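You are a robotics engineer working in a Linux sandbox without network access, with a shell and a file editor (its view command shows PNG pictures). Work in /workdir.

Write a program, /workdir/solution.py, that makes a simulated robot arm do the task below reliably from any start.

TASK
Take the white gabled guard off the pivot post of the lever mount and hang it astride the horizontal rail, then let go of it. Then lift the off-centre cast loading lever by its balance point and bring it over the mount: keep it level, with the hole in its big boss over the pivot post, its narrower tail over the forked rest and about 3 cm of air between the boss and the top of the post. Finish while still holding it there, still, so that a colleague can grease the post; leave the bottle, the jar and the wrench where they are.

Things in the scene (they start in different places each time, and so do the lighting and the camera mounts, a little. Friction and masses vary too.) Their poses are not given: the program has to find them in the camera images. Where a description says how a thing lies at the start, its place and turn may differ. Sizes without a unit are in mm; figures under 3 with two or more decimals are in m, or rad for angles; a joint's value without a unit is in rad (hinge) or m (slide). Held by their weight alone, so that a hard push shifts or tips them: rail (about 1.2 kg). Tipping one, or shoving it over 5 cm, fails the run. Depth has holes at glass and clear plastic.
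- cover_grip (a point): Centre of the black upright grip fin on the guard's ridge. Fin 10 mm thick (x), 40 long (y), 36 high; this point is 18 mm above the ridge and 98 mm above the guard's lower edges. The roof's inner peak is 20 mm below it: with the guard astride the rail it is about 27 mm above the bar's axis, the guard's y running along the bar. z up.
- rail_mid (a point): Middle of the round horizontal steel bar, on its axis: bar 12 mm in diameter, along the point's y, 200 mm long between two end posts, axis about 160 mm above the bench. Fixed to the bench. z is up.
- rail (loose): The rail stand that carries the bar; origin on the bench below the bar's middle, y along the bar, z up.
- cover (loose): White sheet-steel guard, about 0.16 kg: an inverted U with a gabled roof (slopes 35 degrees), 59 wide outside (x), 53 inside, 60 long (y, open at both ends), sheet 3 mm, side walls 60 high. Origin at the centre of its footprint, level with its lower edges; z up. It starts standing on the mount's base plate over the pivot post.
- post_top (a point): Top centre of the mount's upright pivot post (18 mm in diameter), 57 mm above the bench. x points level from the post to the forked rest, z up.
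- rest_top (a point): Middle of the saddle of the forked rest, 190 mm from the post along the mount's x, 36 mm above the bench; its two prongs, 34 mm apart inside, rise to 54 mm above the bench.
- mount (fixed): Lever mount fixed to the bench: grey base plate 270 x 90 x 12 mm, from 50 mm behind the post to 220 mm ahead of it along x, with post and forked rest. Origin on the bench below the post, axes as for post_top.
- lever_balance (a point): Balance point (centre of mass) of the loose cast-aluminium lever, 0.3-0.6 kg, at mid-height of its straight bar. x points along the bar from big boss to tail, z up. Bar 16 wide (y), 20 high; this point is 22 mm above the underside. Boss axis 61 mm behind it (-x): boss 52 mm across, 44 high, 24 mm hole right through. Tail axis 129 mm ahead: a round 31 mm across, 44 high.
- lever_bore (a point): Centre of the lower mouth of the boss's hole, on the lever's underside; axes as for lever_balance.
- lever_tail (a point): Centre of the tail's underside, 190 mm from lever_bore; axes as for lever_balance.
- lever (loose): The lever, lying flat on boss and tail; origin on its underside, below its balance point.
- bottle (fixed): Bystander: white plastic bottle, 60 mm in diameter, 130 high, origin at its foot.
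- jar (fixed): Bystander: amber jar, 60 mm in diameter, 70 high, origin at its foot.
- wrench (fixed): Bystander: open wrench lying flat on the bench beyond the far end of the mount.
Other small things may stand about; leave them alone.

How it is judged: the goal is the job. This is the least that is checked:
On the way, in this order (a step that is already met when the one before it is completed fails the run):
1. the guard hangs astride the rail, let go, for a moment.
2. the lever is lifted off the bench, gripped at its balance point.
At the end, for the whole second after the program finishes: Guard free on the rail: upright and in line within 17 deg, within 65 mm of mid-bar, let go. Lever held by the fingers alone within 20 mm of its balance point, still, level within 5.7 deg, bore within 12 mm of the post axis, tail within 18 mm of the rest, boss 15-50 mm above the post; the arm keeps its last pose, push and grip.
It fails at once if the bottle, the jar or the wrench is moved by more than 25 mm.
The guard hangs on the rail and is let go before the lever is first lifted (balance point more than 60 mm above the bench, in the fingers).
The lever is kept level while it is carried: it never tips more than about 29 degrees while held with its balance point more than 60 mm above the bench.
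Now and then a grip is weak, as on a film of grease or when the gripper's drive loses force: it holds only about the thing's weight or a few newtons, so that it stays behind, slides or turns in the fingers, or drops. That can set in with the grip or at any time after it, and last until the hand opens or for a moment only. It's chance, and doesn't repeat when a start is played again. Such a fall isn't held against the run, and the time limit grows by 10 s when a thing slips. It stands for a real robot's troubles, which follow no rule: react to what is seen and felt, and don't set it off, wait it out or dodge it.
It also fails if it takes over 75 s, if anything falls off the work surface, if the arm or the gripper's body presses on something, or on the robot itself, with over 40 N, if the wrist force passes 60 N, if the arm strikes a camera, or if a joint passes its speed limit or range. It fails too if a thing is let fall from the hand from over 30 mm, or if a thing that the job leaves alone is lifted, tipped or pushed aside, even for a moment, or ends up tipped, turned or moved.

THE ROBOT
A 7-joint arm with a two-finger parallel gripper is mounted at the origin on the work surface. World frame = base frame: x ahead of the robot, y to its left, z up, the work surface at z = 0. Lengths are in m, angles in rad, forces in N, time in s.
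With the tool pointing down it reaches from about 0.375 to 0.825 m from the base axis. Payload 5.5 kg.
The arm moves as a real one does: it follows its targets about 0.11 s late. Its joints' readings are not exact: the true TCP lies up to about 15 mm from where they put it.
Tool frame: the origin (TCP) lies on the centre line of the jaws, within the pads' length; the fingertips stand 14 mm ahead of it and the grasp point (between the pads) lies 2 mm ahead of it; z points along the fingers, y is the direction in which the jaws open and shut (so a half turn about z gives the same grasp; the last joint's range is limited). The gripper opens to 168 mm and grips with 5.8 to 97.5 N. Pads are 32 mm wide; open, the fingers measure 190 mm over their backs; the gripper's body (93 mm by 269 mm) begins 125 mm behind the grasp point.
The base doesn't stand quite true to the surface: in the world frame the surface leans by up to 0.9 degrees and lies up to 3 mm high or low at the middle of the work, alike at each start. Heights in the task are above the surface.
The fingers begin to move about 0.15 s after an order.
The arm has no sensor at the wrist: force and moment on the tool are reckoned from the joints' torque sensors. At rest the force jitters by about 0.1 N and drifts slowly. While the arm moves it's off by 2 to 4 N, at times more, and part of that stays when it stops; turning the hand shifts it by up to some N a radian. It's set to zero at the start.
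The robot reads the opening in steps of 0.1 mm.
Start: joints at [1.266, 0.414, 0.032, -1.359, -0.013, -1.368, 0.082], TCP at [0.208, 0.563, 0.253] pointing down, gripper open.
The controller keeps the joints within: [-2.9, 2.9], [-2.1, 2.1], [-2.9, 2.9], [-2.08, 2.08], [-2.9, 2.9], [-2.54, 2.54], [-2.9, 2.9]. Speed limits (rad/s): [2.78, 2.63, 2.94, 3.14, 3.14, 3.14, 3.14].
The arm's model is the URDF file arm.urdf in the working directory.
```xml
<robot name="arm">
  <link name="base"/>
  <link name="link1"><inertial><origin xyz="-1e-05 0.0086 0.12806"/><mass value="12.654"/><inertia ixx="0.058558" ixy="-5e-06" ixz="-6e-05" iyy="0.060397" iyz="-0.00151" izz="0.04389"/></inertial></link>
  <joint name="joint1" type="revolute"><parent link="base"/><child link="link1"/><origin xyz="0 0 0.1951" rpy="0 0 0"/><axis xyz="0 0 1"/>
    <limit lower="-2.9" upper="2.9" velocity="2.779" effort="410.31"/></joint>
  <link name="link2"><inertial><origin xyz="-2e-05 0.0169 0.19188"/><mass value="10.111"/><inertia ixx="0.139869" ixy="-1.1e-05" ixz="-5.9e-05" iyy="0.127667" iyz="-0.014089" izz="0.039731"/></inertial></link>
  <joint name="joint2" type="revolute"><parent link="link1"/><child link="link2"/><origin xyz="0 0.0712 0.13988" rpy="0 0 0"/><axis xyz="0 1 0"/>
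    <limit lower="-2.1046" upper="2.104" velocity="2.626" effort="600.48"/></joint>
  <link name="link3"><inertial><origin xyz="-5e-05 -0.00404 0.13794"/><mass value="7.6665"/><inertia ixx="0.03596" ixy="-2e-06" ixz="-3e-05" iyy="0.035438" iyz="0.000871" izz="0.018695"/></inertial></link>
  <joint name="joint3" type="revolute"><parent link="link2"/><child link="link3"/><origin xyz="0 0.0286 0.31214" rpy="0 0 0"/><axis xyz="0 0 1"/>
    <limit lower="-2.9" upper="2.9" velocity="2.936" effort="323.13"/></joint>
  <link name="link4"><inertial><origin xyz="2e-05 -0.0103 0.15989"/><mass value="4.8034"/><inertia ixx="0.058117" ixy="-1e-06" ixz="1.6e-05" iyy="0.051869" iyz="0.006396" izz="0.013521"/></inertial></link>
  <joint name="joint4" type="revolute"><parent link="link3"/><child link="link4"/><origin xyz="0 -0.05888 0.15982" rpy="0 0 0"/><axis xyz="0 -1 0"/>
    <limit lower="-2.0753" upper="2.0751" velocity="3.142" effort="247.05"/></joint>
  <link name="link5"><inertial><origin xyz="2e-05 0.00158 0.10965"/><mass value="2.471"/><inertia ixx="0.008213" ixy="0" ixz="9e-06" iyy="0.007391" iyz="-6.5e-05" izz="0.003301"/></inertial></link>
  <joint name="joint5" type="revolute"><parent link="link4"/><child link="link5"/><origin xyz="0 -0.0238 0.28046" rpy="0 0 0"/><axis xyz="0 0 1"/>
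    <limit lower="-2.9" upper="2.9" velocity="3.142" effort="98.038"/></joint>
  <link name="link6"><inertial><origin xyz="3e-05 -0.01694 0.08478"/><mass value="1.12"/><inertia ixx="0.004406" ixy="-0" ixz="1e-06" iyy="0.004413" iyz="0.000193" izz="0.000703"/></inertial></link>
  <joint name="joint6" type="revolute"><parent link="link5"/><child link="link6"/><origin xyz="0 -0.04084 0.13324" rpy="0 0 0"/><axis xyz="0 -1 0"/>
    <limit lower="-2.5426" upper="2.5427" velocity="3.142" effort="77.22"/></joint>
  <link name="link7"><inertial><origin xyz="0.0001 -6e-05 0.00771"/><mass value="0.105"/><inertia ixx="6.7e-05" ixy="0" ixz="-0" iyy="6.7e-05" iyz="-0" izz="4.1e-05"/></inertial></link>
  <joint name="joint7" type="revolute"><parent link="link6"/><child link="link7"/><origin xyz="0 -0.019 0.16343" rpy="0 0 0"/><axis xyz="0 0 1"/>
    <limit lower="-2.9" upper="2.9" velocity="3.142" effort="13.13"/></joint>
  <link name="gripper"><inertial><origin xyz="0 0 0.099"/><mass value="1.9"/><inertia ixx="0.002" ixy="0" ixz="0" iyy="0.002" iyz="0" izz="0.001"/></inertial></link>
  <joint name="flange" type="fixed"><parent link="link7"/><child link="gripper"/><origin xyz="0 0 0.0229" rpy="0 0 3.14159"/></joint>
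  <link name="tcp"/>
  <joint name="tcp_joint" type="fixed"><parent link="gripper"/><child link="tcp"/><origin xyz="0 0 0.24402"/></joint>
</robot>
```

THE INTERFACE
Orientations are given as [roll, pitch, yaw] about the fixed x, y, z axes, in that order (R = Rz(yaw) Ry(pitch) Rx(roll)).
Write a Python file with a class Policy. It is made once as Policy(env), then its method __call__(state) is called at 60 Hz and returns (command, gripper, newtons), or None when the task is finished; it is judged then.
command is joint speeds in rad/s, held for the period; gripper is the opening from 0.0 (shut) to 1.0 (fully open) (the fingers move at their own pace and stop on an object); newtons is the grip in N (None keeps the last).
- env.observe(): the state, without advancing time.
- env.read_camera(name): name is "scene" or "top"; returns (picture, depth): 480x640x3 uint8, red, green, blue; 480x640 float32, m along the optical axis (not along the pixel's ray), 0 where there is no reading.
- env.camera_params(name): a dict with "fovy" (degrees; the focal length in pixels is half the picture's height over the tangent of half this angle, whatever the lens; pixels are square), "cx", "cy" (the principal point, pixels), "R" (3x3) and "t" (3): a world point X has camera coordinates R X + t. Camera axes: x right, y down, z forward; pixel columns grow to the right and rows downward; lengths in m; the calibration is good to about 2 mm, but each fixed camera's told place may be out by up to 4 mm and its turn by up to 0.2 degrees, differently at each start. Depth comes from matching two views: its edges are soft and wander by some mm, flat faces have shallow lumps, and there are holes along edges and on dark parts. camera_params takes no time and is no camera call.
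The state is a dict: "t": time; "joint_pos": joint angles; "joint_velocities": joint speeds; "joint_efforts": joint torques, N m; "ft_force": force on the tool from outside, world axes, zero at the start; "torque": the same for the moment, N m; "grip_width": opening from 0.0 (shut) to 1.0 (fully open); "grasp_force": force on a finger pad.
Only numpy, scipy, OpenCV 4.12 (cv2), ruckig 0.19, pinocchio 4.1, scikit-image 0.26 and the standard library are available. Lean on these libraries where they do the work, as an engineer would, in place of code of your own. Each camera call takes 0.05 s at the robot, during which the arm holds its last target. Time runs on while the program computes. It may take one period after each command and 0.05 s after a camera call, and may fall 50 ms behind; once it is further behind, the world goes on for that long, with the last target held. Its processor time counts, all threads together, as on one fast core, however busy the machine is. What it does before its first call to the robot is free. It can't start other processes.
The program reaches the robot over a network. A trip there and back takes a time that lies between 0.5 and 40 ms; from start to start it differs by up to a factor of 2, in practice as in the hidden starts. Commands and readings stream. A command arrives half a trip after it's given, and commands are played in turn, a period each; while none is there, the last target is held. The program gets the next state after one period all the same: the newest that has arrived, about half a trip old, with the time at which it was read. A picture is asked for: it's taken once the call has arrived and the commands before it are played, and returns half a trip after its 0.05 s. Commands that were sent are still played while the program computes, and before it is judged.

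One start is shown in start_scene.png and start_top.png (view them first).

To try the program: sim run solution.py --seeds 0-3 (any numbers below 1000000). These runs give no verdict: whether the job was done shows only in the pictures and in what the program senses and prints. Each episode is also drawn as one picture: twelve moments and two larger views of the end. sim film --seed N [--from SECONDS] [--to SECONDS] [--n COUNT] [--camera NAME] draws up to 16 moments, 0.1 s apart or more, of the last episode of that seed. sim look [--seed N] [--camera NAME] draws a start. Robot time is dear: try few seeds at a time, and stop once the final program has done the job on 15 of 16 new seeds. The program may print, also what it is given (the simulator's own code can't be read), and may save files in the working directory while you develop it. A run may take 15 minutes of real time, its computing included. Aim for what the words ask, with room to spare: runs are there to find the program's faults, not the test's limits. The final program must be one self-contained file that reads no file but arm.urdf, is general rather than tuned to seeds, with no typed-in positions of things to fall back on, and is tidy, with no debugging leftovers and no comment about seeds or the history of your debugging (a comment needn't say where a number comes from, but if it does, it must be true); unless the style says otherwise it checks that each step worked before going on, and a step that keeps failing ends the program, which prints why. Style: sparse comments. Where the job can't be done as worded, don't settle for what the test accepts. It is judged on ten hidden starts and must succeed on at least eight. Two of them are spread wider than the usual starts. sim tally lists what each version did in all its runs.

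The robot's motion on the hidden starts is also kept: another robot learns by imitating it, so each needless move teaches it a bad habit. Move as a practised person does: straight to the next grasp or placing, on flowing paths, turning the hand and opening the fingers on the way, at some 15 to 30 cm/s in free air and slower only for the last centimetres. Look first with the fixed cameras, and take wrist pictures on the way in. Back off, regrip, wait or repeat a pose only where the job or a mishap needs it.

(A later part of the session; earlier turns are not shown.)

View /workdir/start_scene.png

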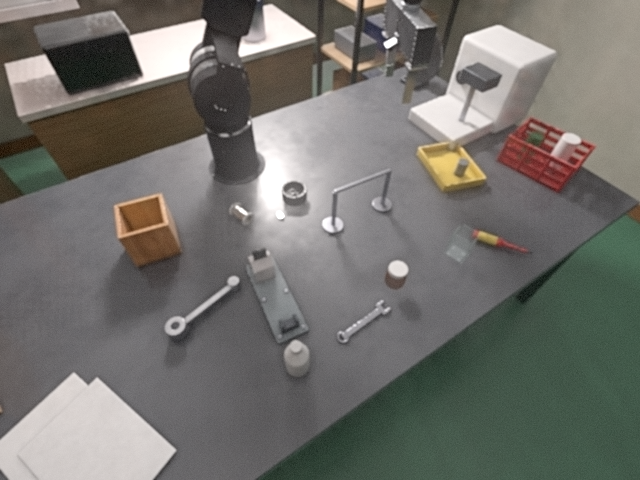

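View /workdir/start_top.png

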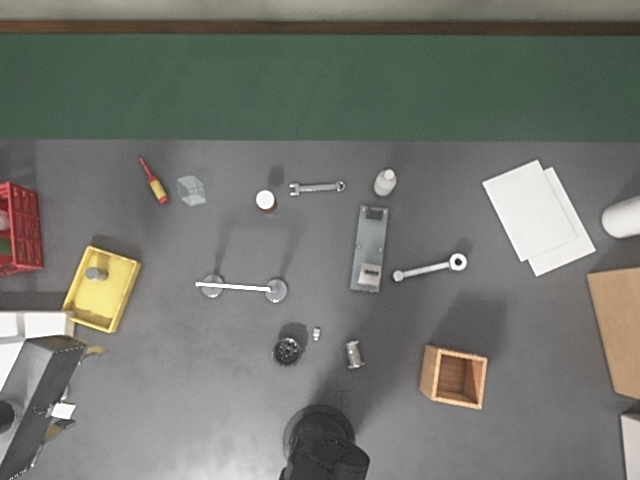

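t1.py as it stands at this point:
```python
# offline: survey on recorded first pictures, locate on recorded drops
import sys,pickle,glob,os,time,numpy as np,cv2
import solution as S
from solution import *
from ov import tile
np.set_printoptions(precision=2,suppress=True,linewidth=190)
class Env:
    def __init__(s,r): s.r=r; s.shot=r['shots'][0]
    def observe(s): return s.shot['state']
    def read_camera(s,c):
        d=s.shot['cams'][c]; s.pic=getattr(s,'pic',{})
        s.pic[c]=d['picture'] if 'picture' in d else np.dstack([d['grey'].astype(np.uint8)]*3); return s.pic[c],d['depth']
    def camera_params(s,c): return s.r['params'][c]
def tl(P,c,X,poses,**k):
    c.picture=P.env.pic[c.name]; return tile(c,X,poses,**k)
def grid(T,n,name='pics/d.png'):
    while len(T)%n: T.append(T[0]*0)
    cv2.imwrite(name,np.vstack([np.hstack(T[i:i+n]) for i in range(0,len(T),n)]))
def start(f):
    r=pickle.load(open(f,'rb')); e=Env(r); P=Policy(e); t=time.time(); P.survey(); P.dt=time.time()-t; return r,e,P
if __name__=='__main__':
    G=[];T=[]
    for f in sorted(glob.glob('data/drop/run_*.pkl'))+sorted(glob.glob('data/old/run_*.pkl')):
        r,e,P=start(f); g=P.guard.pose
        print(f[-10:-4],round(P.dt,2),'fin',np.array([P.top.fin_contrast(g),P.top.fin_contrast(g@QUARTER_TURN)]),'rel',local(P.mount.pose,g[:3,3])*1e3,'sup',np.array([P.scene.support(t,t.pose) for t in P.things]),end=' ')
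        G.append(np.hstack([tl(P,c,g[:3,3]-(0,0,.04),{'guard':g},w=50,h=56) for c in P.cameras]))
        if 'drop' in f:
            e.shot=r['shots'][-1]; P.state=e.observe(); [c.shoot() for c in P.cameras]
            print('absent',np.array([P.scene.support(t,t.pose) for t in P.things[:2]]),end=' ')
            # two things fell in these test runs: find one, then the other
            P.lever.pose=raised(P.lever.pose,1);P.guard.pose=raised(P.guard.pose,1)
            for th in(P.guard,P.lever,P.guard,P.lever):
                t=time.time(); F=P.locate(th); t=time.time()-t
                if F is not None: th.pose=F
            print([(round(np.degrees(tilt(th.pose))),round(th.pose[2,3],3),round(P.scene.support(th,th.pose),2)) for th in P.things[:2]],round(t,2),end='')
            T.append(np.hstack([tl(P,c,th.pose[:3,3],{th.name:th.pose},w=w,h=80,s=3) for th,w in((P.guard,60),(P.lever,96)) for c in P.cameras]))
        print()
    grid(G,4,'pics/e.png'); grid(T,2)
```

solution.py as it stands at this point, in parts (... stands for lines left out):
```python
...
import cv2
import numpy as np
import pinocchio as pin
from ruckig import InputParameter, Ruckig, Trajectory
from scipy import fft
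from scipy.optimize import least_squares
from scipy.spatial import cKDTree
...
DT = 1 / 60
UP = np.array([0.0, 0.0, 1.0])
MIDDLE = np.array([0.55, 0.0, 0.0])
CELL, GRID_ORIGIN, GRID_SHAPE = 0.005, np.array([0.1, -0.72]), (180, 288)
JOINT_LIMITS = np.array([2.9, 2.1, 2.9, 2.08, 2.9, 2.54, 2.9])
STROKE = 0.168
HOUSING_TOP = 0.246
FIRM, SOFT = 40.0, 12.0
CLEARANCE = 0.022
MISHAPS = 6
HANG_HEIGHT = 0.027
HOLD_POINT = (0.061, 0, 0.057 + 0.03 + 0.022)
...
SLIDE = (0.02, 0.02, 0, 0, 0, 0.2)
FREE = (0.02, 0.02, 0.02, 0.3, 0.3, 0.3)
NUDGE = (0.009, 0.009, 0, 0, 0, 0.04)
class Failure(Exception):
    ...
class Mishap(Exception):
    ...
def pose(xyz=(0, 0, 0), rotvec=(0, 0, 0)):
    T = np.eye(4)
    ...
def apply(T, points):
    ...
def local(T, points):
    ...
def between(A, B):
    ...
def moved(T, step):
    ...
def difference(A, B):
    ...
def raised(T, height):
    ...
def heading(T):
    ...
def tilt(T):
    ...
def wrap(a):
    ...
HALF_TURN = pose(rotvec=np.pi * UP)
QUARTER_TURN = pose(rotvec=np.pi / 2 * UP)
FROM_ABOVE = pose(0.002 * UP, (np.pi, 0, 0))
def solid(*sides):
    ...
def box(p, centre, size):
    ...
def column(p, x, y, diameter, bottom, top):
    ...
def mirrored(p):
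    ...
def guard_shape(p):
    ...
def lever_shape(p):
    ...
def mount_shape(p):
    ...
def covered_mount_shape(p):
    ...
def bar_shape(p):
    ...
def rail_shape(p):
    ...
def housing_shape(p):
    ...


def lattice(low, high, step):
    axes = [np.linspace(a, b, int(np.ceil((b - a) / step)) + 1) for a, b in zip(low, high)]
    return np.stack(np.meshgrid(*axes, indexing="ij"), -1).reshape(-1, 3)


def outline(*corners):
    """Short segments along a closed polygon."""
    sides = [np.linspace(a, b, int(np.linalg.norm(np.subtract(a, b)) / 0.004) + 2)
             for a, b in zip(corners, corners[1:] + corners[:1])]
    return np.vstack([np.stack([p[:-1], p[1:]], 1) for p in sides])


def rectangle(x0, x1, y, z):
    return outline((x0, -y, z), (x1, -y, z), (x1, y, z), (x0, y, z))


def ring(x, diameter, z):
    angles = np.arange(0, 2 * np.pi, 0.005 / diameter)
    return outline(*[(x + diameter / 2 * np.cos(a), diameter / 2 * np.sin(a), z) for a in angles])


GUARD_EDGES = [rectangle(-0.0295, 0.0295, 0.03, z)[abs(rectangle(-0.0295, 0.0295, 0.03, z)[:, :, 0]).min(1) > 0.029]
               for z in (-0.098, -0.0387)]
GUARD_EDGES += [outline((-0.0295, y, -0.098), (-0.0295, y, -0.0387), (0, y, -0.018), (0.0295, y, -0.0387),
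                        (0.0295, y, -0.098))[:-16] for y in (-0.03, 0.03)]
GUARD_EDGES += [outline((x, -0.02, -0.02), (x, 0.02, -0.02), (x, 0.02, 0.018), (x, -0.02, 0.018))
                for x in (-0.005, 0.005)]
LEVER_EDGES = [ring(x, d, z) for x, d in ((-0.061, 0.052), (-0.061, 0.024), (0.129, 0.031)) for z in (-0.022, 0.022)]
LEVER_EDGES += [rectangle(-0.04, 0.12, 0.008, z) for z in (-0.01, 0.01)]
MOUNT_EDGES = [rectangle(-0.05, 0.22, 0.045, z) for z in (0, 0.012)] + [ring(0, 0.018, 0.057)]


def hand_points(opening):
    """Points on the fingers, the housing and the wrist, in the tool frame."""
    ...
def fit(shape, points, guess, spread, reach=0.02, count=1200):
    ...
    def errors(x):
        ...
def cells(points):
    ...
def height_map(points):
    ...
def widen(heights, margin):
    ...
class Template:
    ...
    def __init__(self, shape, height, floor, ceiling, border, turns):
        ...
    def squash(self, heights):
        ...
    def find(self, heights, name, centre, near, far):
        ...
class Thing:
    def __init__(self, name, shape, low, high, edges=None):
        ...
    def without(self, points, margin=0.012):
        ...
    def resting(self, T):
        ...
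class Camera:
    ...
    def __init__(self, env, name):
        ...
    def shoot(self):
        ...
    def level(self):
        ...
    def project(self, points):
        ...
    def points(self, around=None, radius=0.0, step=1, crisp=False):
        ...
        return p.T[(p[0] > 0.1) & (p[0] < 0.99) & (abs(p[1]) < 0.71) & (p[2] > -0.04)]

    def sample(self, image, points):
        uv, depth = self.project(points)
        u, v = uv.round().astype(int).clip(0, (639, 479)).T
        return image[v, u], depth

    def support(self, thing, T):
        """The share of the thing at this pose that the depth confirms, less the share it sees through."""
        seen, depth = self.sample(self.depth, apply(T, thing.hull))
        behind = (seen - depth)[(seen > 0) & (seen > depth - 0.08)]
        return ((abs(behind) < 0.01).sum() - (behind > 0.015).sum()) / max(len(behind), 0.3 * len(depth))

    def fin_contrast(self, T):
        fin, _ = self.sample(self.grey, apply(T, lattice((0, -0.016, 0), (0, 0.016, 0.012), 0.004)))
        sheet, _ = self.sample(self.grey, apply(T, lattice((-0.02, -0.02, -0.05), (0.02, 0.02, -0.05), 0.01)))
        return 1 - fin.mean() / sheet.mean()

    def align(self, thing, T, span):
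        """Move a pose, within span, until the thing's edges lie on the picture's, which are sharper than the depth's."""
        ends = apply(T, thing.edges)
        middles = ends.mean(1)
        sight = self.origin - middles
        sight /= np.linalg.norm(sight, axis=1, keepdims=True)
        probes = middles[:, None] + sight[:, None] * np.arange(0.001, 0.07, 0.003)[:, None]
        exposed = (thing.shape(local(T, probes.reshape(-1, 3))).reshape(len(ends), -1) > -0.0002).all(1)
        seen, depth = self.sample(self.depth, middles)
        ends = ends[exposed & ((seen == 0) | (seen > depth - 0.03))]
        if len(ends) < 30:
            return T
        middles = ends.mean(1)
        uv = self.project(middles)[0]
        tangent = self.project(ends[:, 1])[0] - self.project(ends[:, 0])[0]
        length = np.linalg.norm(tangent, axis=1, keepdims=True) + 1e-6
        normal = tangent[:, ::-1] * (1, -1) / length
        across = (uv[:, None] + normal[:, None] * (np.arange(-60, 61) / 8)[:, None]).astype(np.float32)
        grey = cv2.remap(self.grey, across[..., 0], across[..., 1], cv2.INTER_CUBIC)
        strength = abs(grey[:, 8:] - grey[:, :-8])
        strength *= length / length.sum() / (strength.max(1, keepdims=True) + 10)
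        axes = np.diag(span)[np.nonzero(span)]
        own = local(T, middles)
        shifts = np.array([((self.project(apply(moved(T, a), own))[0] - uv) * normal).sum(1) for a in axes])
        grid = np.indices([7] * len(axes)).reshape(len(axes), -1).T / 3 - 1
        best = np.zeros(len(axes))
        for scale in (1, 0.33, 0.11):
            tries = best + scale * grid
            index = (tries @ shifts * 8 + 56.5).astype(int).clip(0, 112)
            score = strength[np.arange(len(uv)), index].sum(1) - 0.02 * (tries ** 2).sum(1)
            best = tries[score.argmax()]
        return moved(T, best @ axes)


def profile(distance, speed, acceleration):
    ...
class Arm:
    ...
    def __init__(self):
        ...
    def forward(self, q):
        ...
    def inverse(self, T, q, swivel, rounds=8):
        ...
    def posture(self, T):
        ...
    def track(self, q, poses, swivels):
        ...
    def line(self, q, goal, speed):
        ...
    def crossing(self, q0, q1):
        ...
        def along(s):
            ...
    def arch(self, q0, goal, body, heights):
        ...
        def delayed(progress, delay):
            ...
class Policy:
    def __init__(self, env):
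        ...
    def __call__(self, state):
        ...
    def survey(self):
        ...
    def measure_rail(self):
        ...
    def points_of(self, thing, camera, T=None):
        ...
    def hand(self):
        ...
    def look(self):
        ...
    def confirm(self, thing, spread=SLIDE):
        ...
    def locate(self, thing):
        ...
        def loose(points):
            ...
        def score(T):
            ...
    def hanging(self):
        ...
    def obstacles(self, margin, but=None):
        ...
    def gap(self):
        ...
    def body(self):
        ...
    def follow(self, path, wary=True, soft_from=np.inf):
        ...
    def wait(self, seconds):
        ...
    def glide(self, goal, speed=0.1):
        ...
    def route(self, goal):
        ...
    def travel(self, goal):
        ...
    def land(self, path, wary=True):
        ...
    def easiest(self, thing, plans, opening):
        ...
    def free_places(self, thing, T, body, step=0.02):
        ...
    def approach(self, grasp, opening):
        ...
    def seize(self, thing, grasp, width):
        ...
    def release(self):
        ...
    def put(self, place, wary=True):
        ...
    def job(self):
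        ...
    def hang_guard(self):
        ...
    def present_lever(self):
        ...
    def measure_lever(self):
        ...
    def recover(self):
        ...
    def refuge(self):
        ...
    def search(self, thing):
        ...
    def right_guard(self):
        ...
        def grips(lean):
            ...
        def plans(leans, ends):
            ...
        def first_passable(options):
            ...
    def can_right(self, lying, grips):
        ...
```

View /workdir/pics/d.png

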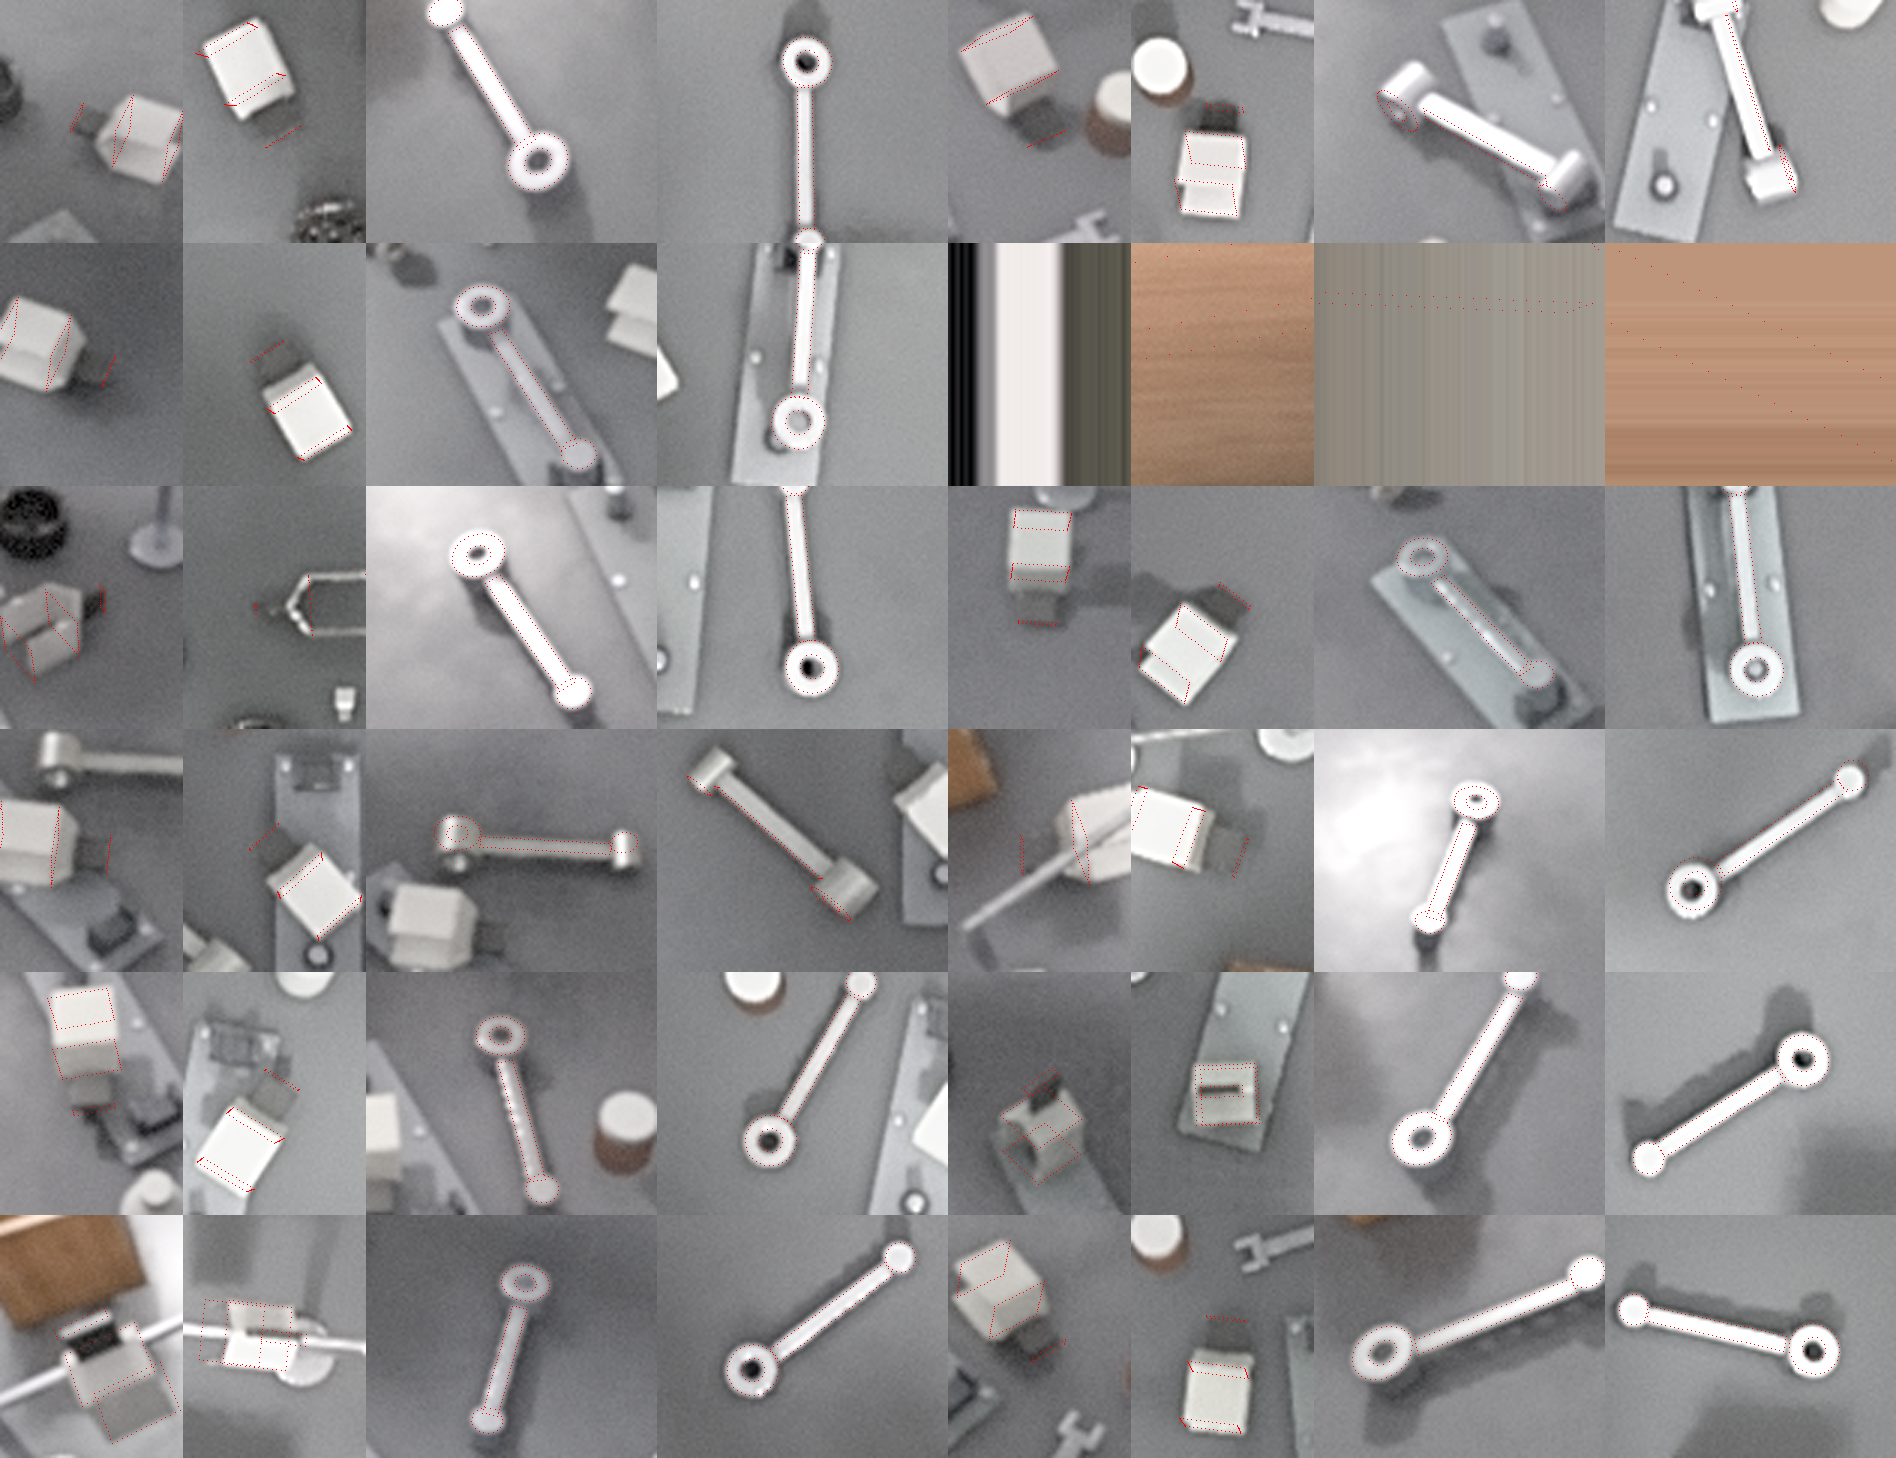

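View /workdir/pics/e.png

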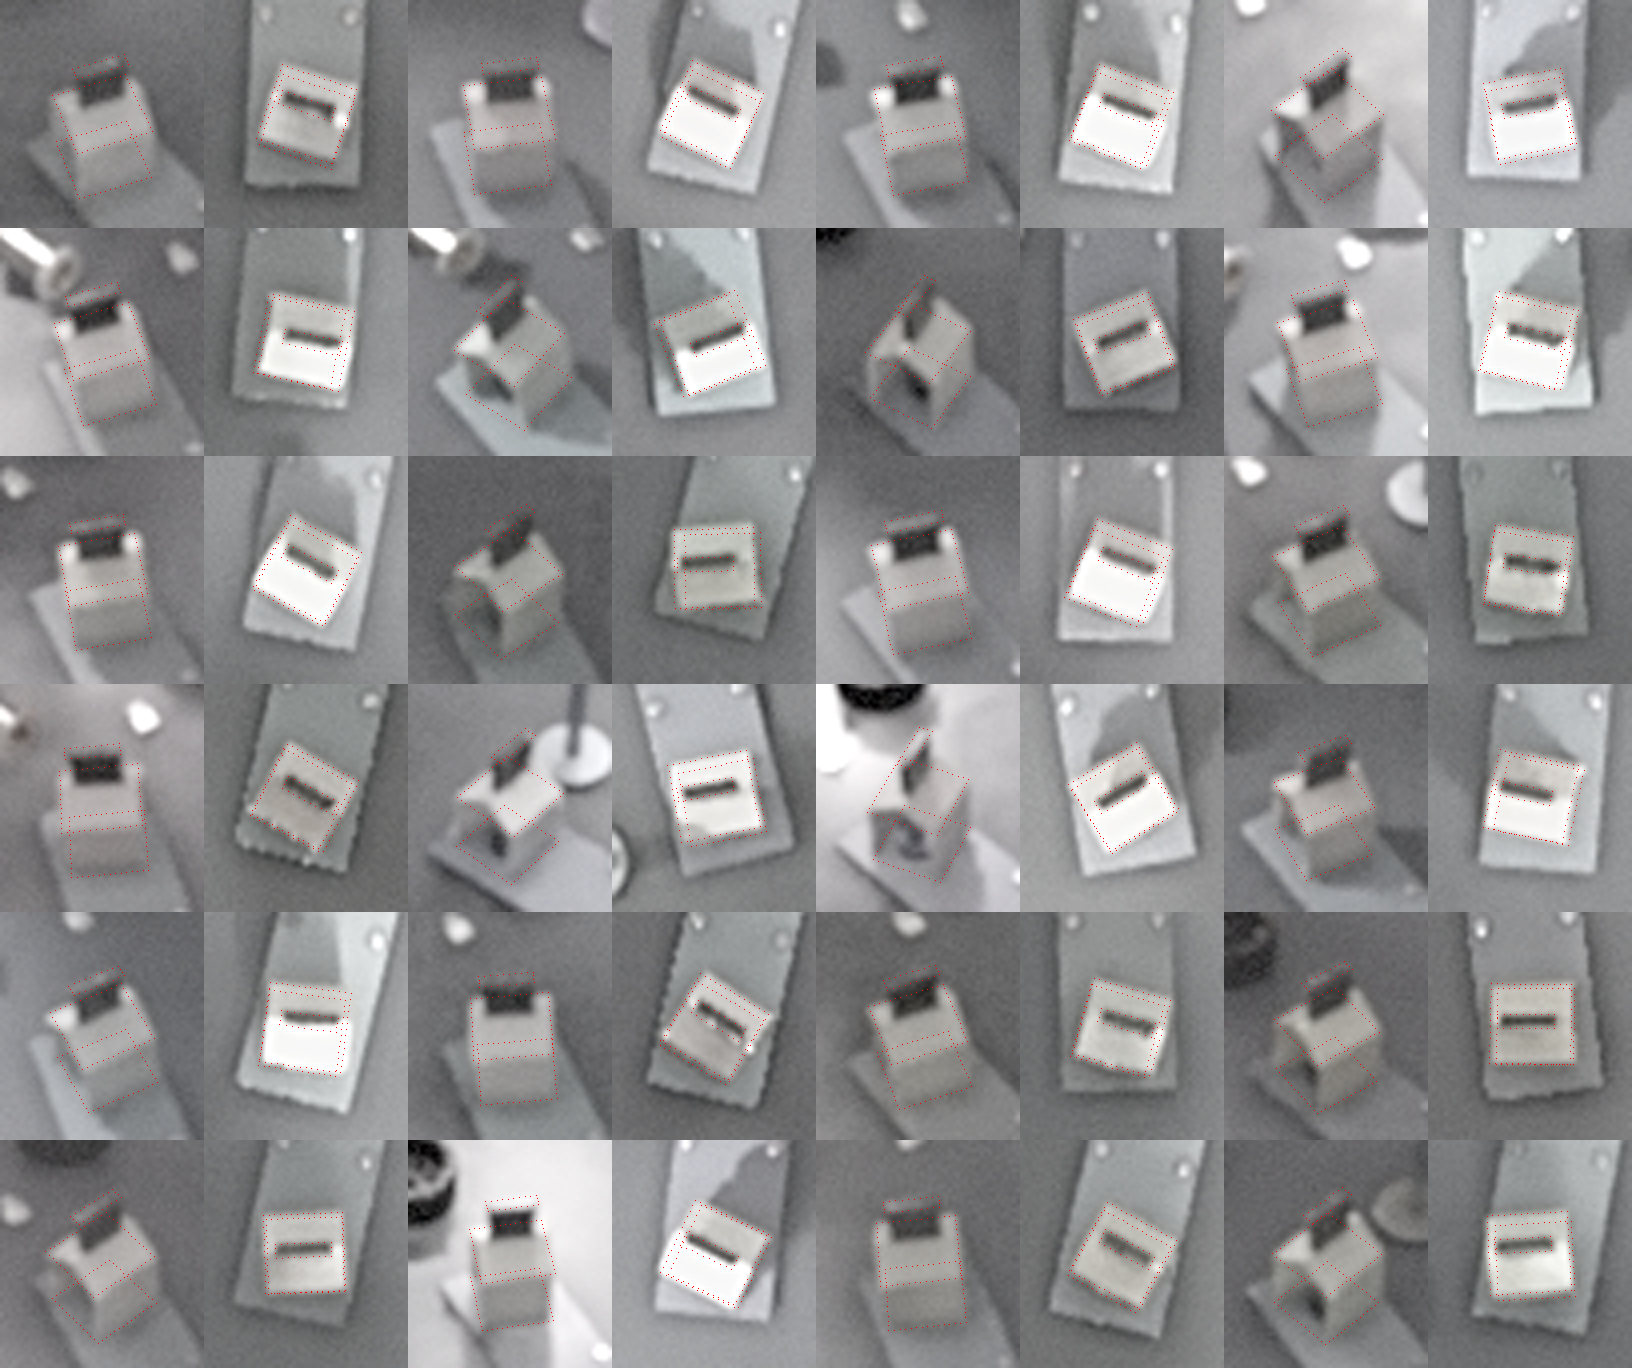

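```bash
cd /workdir; python3 - <<'E'
s=open('solution.py').read()
a=s.index('def outline(');b=s.index('LEVER_EDGES = [ring')
s=s[:a]+'''def outline(*corners):
    """Short segments along a chain of corners."""
    sides = [np.linspace(a, b, int(np.linalg.norm(np.subtract(a, b)) / 0.004) + 2)
             for a, b in zip(corners, corners[1:])]
    return np.vstack([np.stack([p[:-1], p[1:]], 1) for p in sides])


def rectangle(x0, x1, y, z):
    return outline((x0, -y, z), (x1, -y, z), (x1, y, z), (x0, y, z), (x0, -y, z))


def ring(x, diameter, z):
    angles = np.linspace(0, 2 * np.pi, int(diameter / 0.0008))
    return outline(*[(x + diameter / 2 * np.cos(a), diameter / 2 * np.sin(a), z) for a in angles])


GUARD_SECTION = ((-0.0295, -0.098), (-0.0295, -0.0387), (0, -0.018), (0.0295, -0.0387), (0.0295, -0.098))
GUARD_EDGES = [outline(*[(x, y, z) for x, z in GUARD_SECTION]) for y in (-0.03, 0.03)]
GUARD_EDGES += [outline((x, -0.03, z), (x, 0.03, z)) for x, z in GUARD_SECTION]
GUARD_EDGES += [outline(*[(x, y, z) for y, z in ((-0.02, 0.018), (-0.02, -0.02), (0.02, -0.02), (0.02, 0.018))])
                for x in (-0.005, 0.005)] + [rectangle(-0.005, 0.005, 0.02, 0.018)]
'''+s[b:]
a=s.index('    def support(');b=s.index('    def align(')
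s=s[:a]+'''    def support(self, thing, T):
        """The share of the thing at this pose that the depth confirms, less the share it sees through."""
        nearest = cv2.erode(np.where(self.depth > 0, self.depth, 9).astype(np.float32), np.ones((4, 4), np.uint8))
        seen, depth = self.sample(nearest, apply(T, thing.hull))
        behind = (seen - depth)[(seen < 9) & (seen > depth - 0.08)]
        return ((abs(behind + 0.003) < 0.011).sum() - (behind > 0.01).sum()) / max(len(behind), 0.3 * len(depth))

    def fin_contrast(self, T):
        darkest = cv2.erode(self.grey, np.ones((3, 3), np.uint8))
        fin, _ = self.sample(darkest, apply(T, lattice((0, -0.014, 0), (0, 0.014, 0.012), 0.03)))
        sheet, _ = self.sample(self.grey, apply(T, lattice((-0.02, -0.02, -0.05), (0.02, 0.02, -0.05), 0.01)))
        return 1 - fin.mean() / sheet.mean()

'''+s[b:]
open('solution.py','w').write(s)
E
OMP_NUM_THREADS=1 python3 t1.py | sed 's/np.float64//g' | cut -c1-200
cat > t2.py <<'E'
from t1 import *
for f in sorted(glob.glob('data/old/run_*.pkl')):
    r,e,P=start(f); sh=r['shots']; o=f[-10:-4]
    def at(i): e.shot=sh[i]; P.state=e.observe(); P.look()
    at(1); g0=P.guard.pose; ok=P.confirm(P.guard); o+=f' conf {ok} {difference(g0,P.guard.pose)[[0,1,5]]*(1e3,1e3,57)}'; P.guard.pose=g0
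    at(2); P.held=P.guard; ex=P.hand()@np.linalg.inv(QUARTER_TURN@FROM_ABOVE)
    seen=fit(guard_shape,P.points_of(P.guard,P.scene,ex),ex,(0.005, 0.01, 0.01, 0.1, 0, 0),reach=.03,count=500)
    o+=f' G {(difference(ex,seen)*(1e3,1e3,1e3,57,57,57))[:4].round(1)} {P.scene.support(P.guard,seen):.2f}'
    P.held=None; P.guard.pose=raised(P.rail.pose,.027); at(3); ok=P.confirm(P.guard,(0.01, 0.02, 0.005, 0, 0.1, 0.1)); 
    o+=f' hang {ok} {P.hanging()} {P.scene.support(P.guard,P.guard.pose):.2f} {(difference(P.rail.pose,P.guard.pose)*(1e3,1e3,1e3,57,57,57)).round()}'
    l0=P.lever.pose; ok=P.confirm(P.lever); o+=f'\n     lever conf {ok} {difference(l0,P.lever.pose)[[0,1,5]]*(1e3,1e3,57)}'
    P.held=P.lever
    for i in(4,5):
        P.grip=sh[i]['grip']; e.shot=sh[i]; P.state=e.observe(); t=time.time()
        al=P.scene.align
        def spy(th,T,span):
            global raw; raw=al(th,T,span); return raw
        P.scene.align=spy
        try: P.measure_lever()
        except Mishap as m: o+=' MISHAP'
        P.scene.align=al
        sq=P.hand()@np.linalg.inv(FROM_ABOVE if P.grip[0,0]>0 else HALF_TURN@FROM_ABOVE)
        d=difference(sq,fit(lever_shape,P.points_of(P.lever,P.scene,sq),sq,(0.01, 0.005, 0.01, 0, 0.1, 0),reach=.025,count=400))
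        o+=f' | depth z{d[2]*1e3:.1f} p{d[4]*57:.1f} L {(difference(sq,raw)*(1e3,1e3,1e3,57,57,57)).round(1)} {P.scene.support(P.lever,raw):.2f} {time.time()-t:.2f}'
    print(o)
E
OMP_NUM_THREADS=1 python3 t2.py
```

```text
05b877 0.17 fin [ 0.69 -0.03] rel [  0.2   -3.45 110.  ] sup [0.2  0.39 0.62 0.14] absent [-0.79  0.17] [(89, (0.029), (0.65)), (0, (0.022), (0.37))] 0.13
075059 0.17 fin [0.64 0.01] rel [  0.62   3.18 110.  ] sup [0.37 0.45 0.61 0.05] absent [-0.75 -0.21] [(112, (0.012), (0.54)), (77, (0.037), (0.39))] 0.2
17eceb 0.17 fin [0.63 0.02] rel [  2.9    3.64 110.  ] sup [ 0.42  0.5   0.64 -0.48] absent [-0.39 -0.4 ] [(90, (0.027), (0.55)), (3, (0.074), (0.28))] 0.13
212468 0.17 fin [ 0.59 -0.02] rel [ -2.04  -4.39 110.  ] sup [0.21 0.43 0.65 0.18] absent [ 0.08 -0.41] [(0, (1.11), (-1.0)), (0, (1.022), (-1.0))] 0.13
27d0dd 0.17 fin [ 0.67 -0.02] rel [ -5.72  -4.34 110.  ] sup [ 0.34  0.22  0.6  -0.02] absent [-0.78 -0.37] [(87, (0.028), (0.48)), (0, (0.022), (0.42))] 0.15
443835 0.18 fin [ 0.69 -0.05] rel [  0.13   2.95 110.  ] sup [0.19 0.46 0.63 0.14] absent [-0.53 -0.29] [(111, (0.014), (0.49)), (7, (0.046), (0.35))] 0.14
83598c 0.17 fin [ 0.63 -0.05] rel [ -2.1  -5.  110. ] sup [0.09 0.39 0.64 0.19] absent [-0.64 -0.24] [(90, (0.041), (0.61)), (98, (0.021), (0.62))] 0.21
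945200 0.17 fin [ 0.63 -0.01] rel [  3.02   2.17 110.  ] sup [0.32 0.19 0.64 0.19] absent [-0.82 -0.12] [(91, (0.028), (0.46)), (174, (0.02), (0.5))] 0.19
a486c2 0.17 fin [0.6  0.02] rel [  0.63   3.93 110.  ] sup [0.39 0.2  0.62 0.16] absent [-0.72 -0.39] [(90, (0.041), (0.4)), (0, (0.022), (0.41))] 0.16
dad287 0.16 fin [ 0.62 -0.09] rel [ -8.42  -1.26 110.  ] sup [0.31 0.4  0.62 0.05] absent [0.19 0.47] [(1, (0.111), (0.21)), (0, (0.022), (0.4))] 0.2
db67cf 0.17 fin [0.55 0.04] rel [ -1.79  -0.62 110.  ] sup [0.24 0.36 0.65 0.39] absent [-0.76 -0.39] [(6, (0.189), (0.33)), (173, (0.018), (0.47))] 0.15
e6e229 0.17 fin [ 0.7  -0.06] rel [  3.54  -0.99 110.  ] sup [0.23 0.52 0.63 0.06] absent [-0.75  0.57] [(91, (0.028), (0.62)), (177, (0.02), (0.47))] 0.2
0aa331 0.16 fin [ 0.68 -0.1 ] rel [ -4.21   1.52 110.  ] sup [0.49 0.3  0.65 0.13] 
1338c4 0.17 fin [ 0.74 -0.17] rel [  0.98   3.34 110.  ] sup [0.33 0.4  0.65 0.02] 
45ec62 0.17 fin [ 0.69 -0.  ] rel [  3.27   1.68 110.  ] sup [0.42 0.29 0.62 0.3 ] 
480708 0.18 fin [ 0.65 -0.02] rel [  3.71   2.48 110.  ] sup [0.27 0.52 0.62 0.19] 
4e0cbc 0.18 fin [ 0.54 -0.02] rel [  0.98   4.75 110.  ] sup [0.23 0.39 0.59 0.35] 
5bc69b 0.16 fin [ 0.65 -0.01] rel [ -0.29   2.13 110.  ] sup [0.41 0.51 0.63 0.28] 
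640c0b 0.17 fin [ 0.59 -0.03] rel [ -4.67  -0.04 110.  ] sup [0.31 0.37 0.64 0.15] 
7602e2 0.17 fin [ 0.69 -0.01] rel [  3.31   1.42 110.  ] sup [0.11 0.23 0.63 0.27] 
7e8373 0.17 fin [ 0.53 -0.05] rel [ -4.68  -4.11 110.  ] sup [0.11 0.32 0.65 0.05] 
860be6 0.17 fin [ 0.68 -0.06] rel [ -5.35   1.2  110.  ] sup [0.29 0.32 0.65 0.12] 
d90341 0.16 fin [ 0.52 -0.06] rel [  1.23  -1.09 110.  ] sup [0.42 0.34 0.61 0.09] 
fe5d12 0.17 fin [ 0.63 -0.04] rel [ -2.8   1.6 110. ] sup [0.13 0.36 0.66 0.08] 
0aa331 conf True [-0.6  -0.34 -2.85] G [-2.5 22.9  7.6  2.9] -0.61 hang False True -0.90 [ 0.  0. 27.  0. -0. -0.]
     lever conf True [ 1.06  1.91 -1.06] | depth z4.6 p5.2 L [-2.8 -1.8  4.6 -0.   2.8 -0.1] 0.24 0.03 | depth z1.9 p4.1 L [-3.1 -1.1 -0.  -0.   1.5  0.1] 0.25 0.03
1338c4 conf True [-0.57  1.76  1.85] G [2.4 6.6 4.8 1.7] 0.25 hang False True 0.15 [ 0.  0. 27.  0. -0. -0.]
     lever conf True [-0.24 -0.33  0.16] | depth z-6.6 p-3.2 L [ 3.8  6.2 -6.9  0.  -1.2 -0.1] 0.25 0.04 | depth z-2.9 p-1.5 L [ 3.6  2.4  0.  -0.   0.3  0. ] 0.35 0.03
45ec62 conf True [ 0.64 -0.26 -3.21] G [-4.   3.8  2.1 -1.5] 0.47 hang True True 0.50 [-4.  1. 29. -0. -1. -1.]
     lever conf True [-0.25 -0.21 -0.06] | depth z-5.8 p0.2 L [12.  -0.9  0.  -0.  -0.1 -0.2] 0.42 0.03 | depth z-5.6 p0.3 L [ 8.  -0.2 -0.   0.   1.1 -0.1] 0.37 0.03
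480708 conf True [ 0.88  3.47 -5.58] G [ 3.8 -6.1  4.2  1.7] 0.32 hang True True 0.26 [  3. -10.  30.   0.   0.   3.]
     lever conf True [-0.61  0.21  0.3 ] MISHAP | depth z-1.6 p0.7 L [-0.9 -0.2  0.  -0.   0.4  0.1] 0.08 0.03 MISHAP | depth z-2.4 p0.1 L [-1.3 -0.7  0.  -0.   0.1  0. ] 0.07 0.04
4e0cbc conf False [0. 0. 0.] G [ 3.1  0.2  1.  -7.2] 0.27 hang True True 0.59 [-2.  5. 30.  0. -2. -2.]
     lever conf True [ 0.7   0.3  -0.33] | depth z1.6 p2.0 L [-2.2  0.9  0.   0.   0.4  0.2] 0.13 0.03 | depth z3.4 p2.2 L [-2.2  0.2  0.  -0.   0.4  0. ] 0.20 0.03
5bc69b conf True [ 0.54 -0.46 -4.54] G [ 4.3 -6.3  4.7 -2.1] 0.17 hang True True 0.46 [-4.  7. 29. -0. -0.  2.]
     lever conf True [-0.05  0.88 -0.58] | depth z1.1 p1.8 L [ 0.9  0.2  0.  -0.   0.1 -0. ] 0.20 0.03 | depth z-0.4 p1.0 L [ 0.9  0.7  0.   0.   0.3 -0.1] 0.20 0.03
640c0b conf True [-1.97 -0.34 -3.18] G [ 4.4 -1.7  2.1 -1.8] 0.36 hang False True 0.17 [ 0.  0. 27.  0.  0.  0.]
     lever conf True [-0.32  0.38 -0.  ] | depth z-0.5 p0.0 L [-0.9 -1.3  0.  -0.  -0.3 -0.1] 0.34 0.03 | depth z-0.3 p0.0 L [-1.3 -2.4  0.   0.  -0.9 -0. ] 0.22 0.02
7602e2 conf False [-0.  0.  0.] G [ 5.3 -6.7  1.4 -0.4] 0.20 hang True True 0.58 [-3.  7. 28.  0.  1. -1.]
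     lever conf True [-1.68  0.1  -0.47] | depth z-1.7 p0.2 L [ 8.  -2.   0.  -0.  -0.3 -0.2] 0.23 0.03 | depth z-2.6 p-0.5 L [ 8.4 -1.1  0.   0.  -0.3  0.1] 0.23 0.03
7e8373 conf False [ 0. -0.  0.] G [-2.6 -5.2  3.5 -0.6] 0.30 hang True True 0.35 [-5.  1. 29.  0. -1.  6.]
     lever conf False [ 0.  0. -0.] | depth z2.2 p1.3 L [1.8 2.  0.  0.  1.  0.2] 0.18 0.03 | depth z4.0 p1.8 L [ 0.9  1.6 -0.  -0.  -0.4  0.1] 0.24 0.03
860be6 conf False [ 0.  0. -0.] G [ 3.4 -9.6  4.4  2.4] 0.16 hang True True 0.48 [-3.  9. 29. -0.  2. -1.]
     lever conf True [ 1.36  0.94 -1.43] MISHAP | depth z-0.9 p-1.1 L [-2.7  0.9 -0.  -0.   2.4 -0.1] 0.05 0.03 | depth z-1.1 p-0.7 L [-2.7  1.6 -0.   0.   2.2 -0. ] 0.15 0.03
d90341 conf True [ 1.41  0.29 -0.34] G [3.  6.8 4.3 1.6] 0.29 hang False True -0.02 [ 0.  0. 27.  0.  0. -0.]
     lever conf True [-0.21  0.42  0.83] | depth z-1.3 p-0.8 L [ 0.4  1.3  0.   0.   0.3 -0. ] 0.17 0.03 | depth z2.7 p0.7 L [-0.4  0.9  0.  -0.  -0.   0.1] 0.23 0.03
fe5d12 conf True [0.09 0.11 1.86] G [0.6 5.9 2.5 0.3] 0.26 hang True True 0.29 [-3. -2. 28.  0. -2.  6.]
     lever conf True [-0.84 -1.03 -0.91] | depth z-2.3 p-1.2 L [ 3.6  0.2  0.  -0.  -0.  -0. ] 0.23 0.03 | depth z-2.2 p-0.9 L [ 4.4 -0.2  0.   0.  -1.3  0.1] 0.23 0.03
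```

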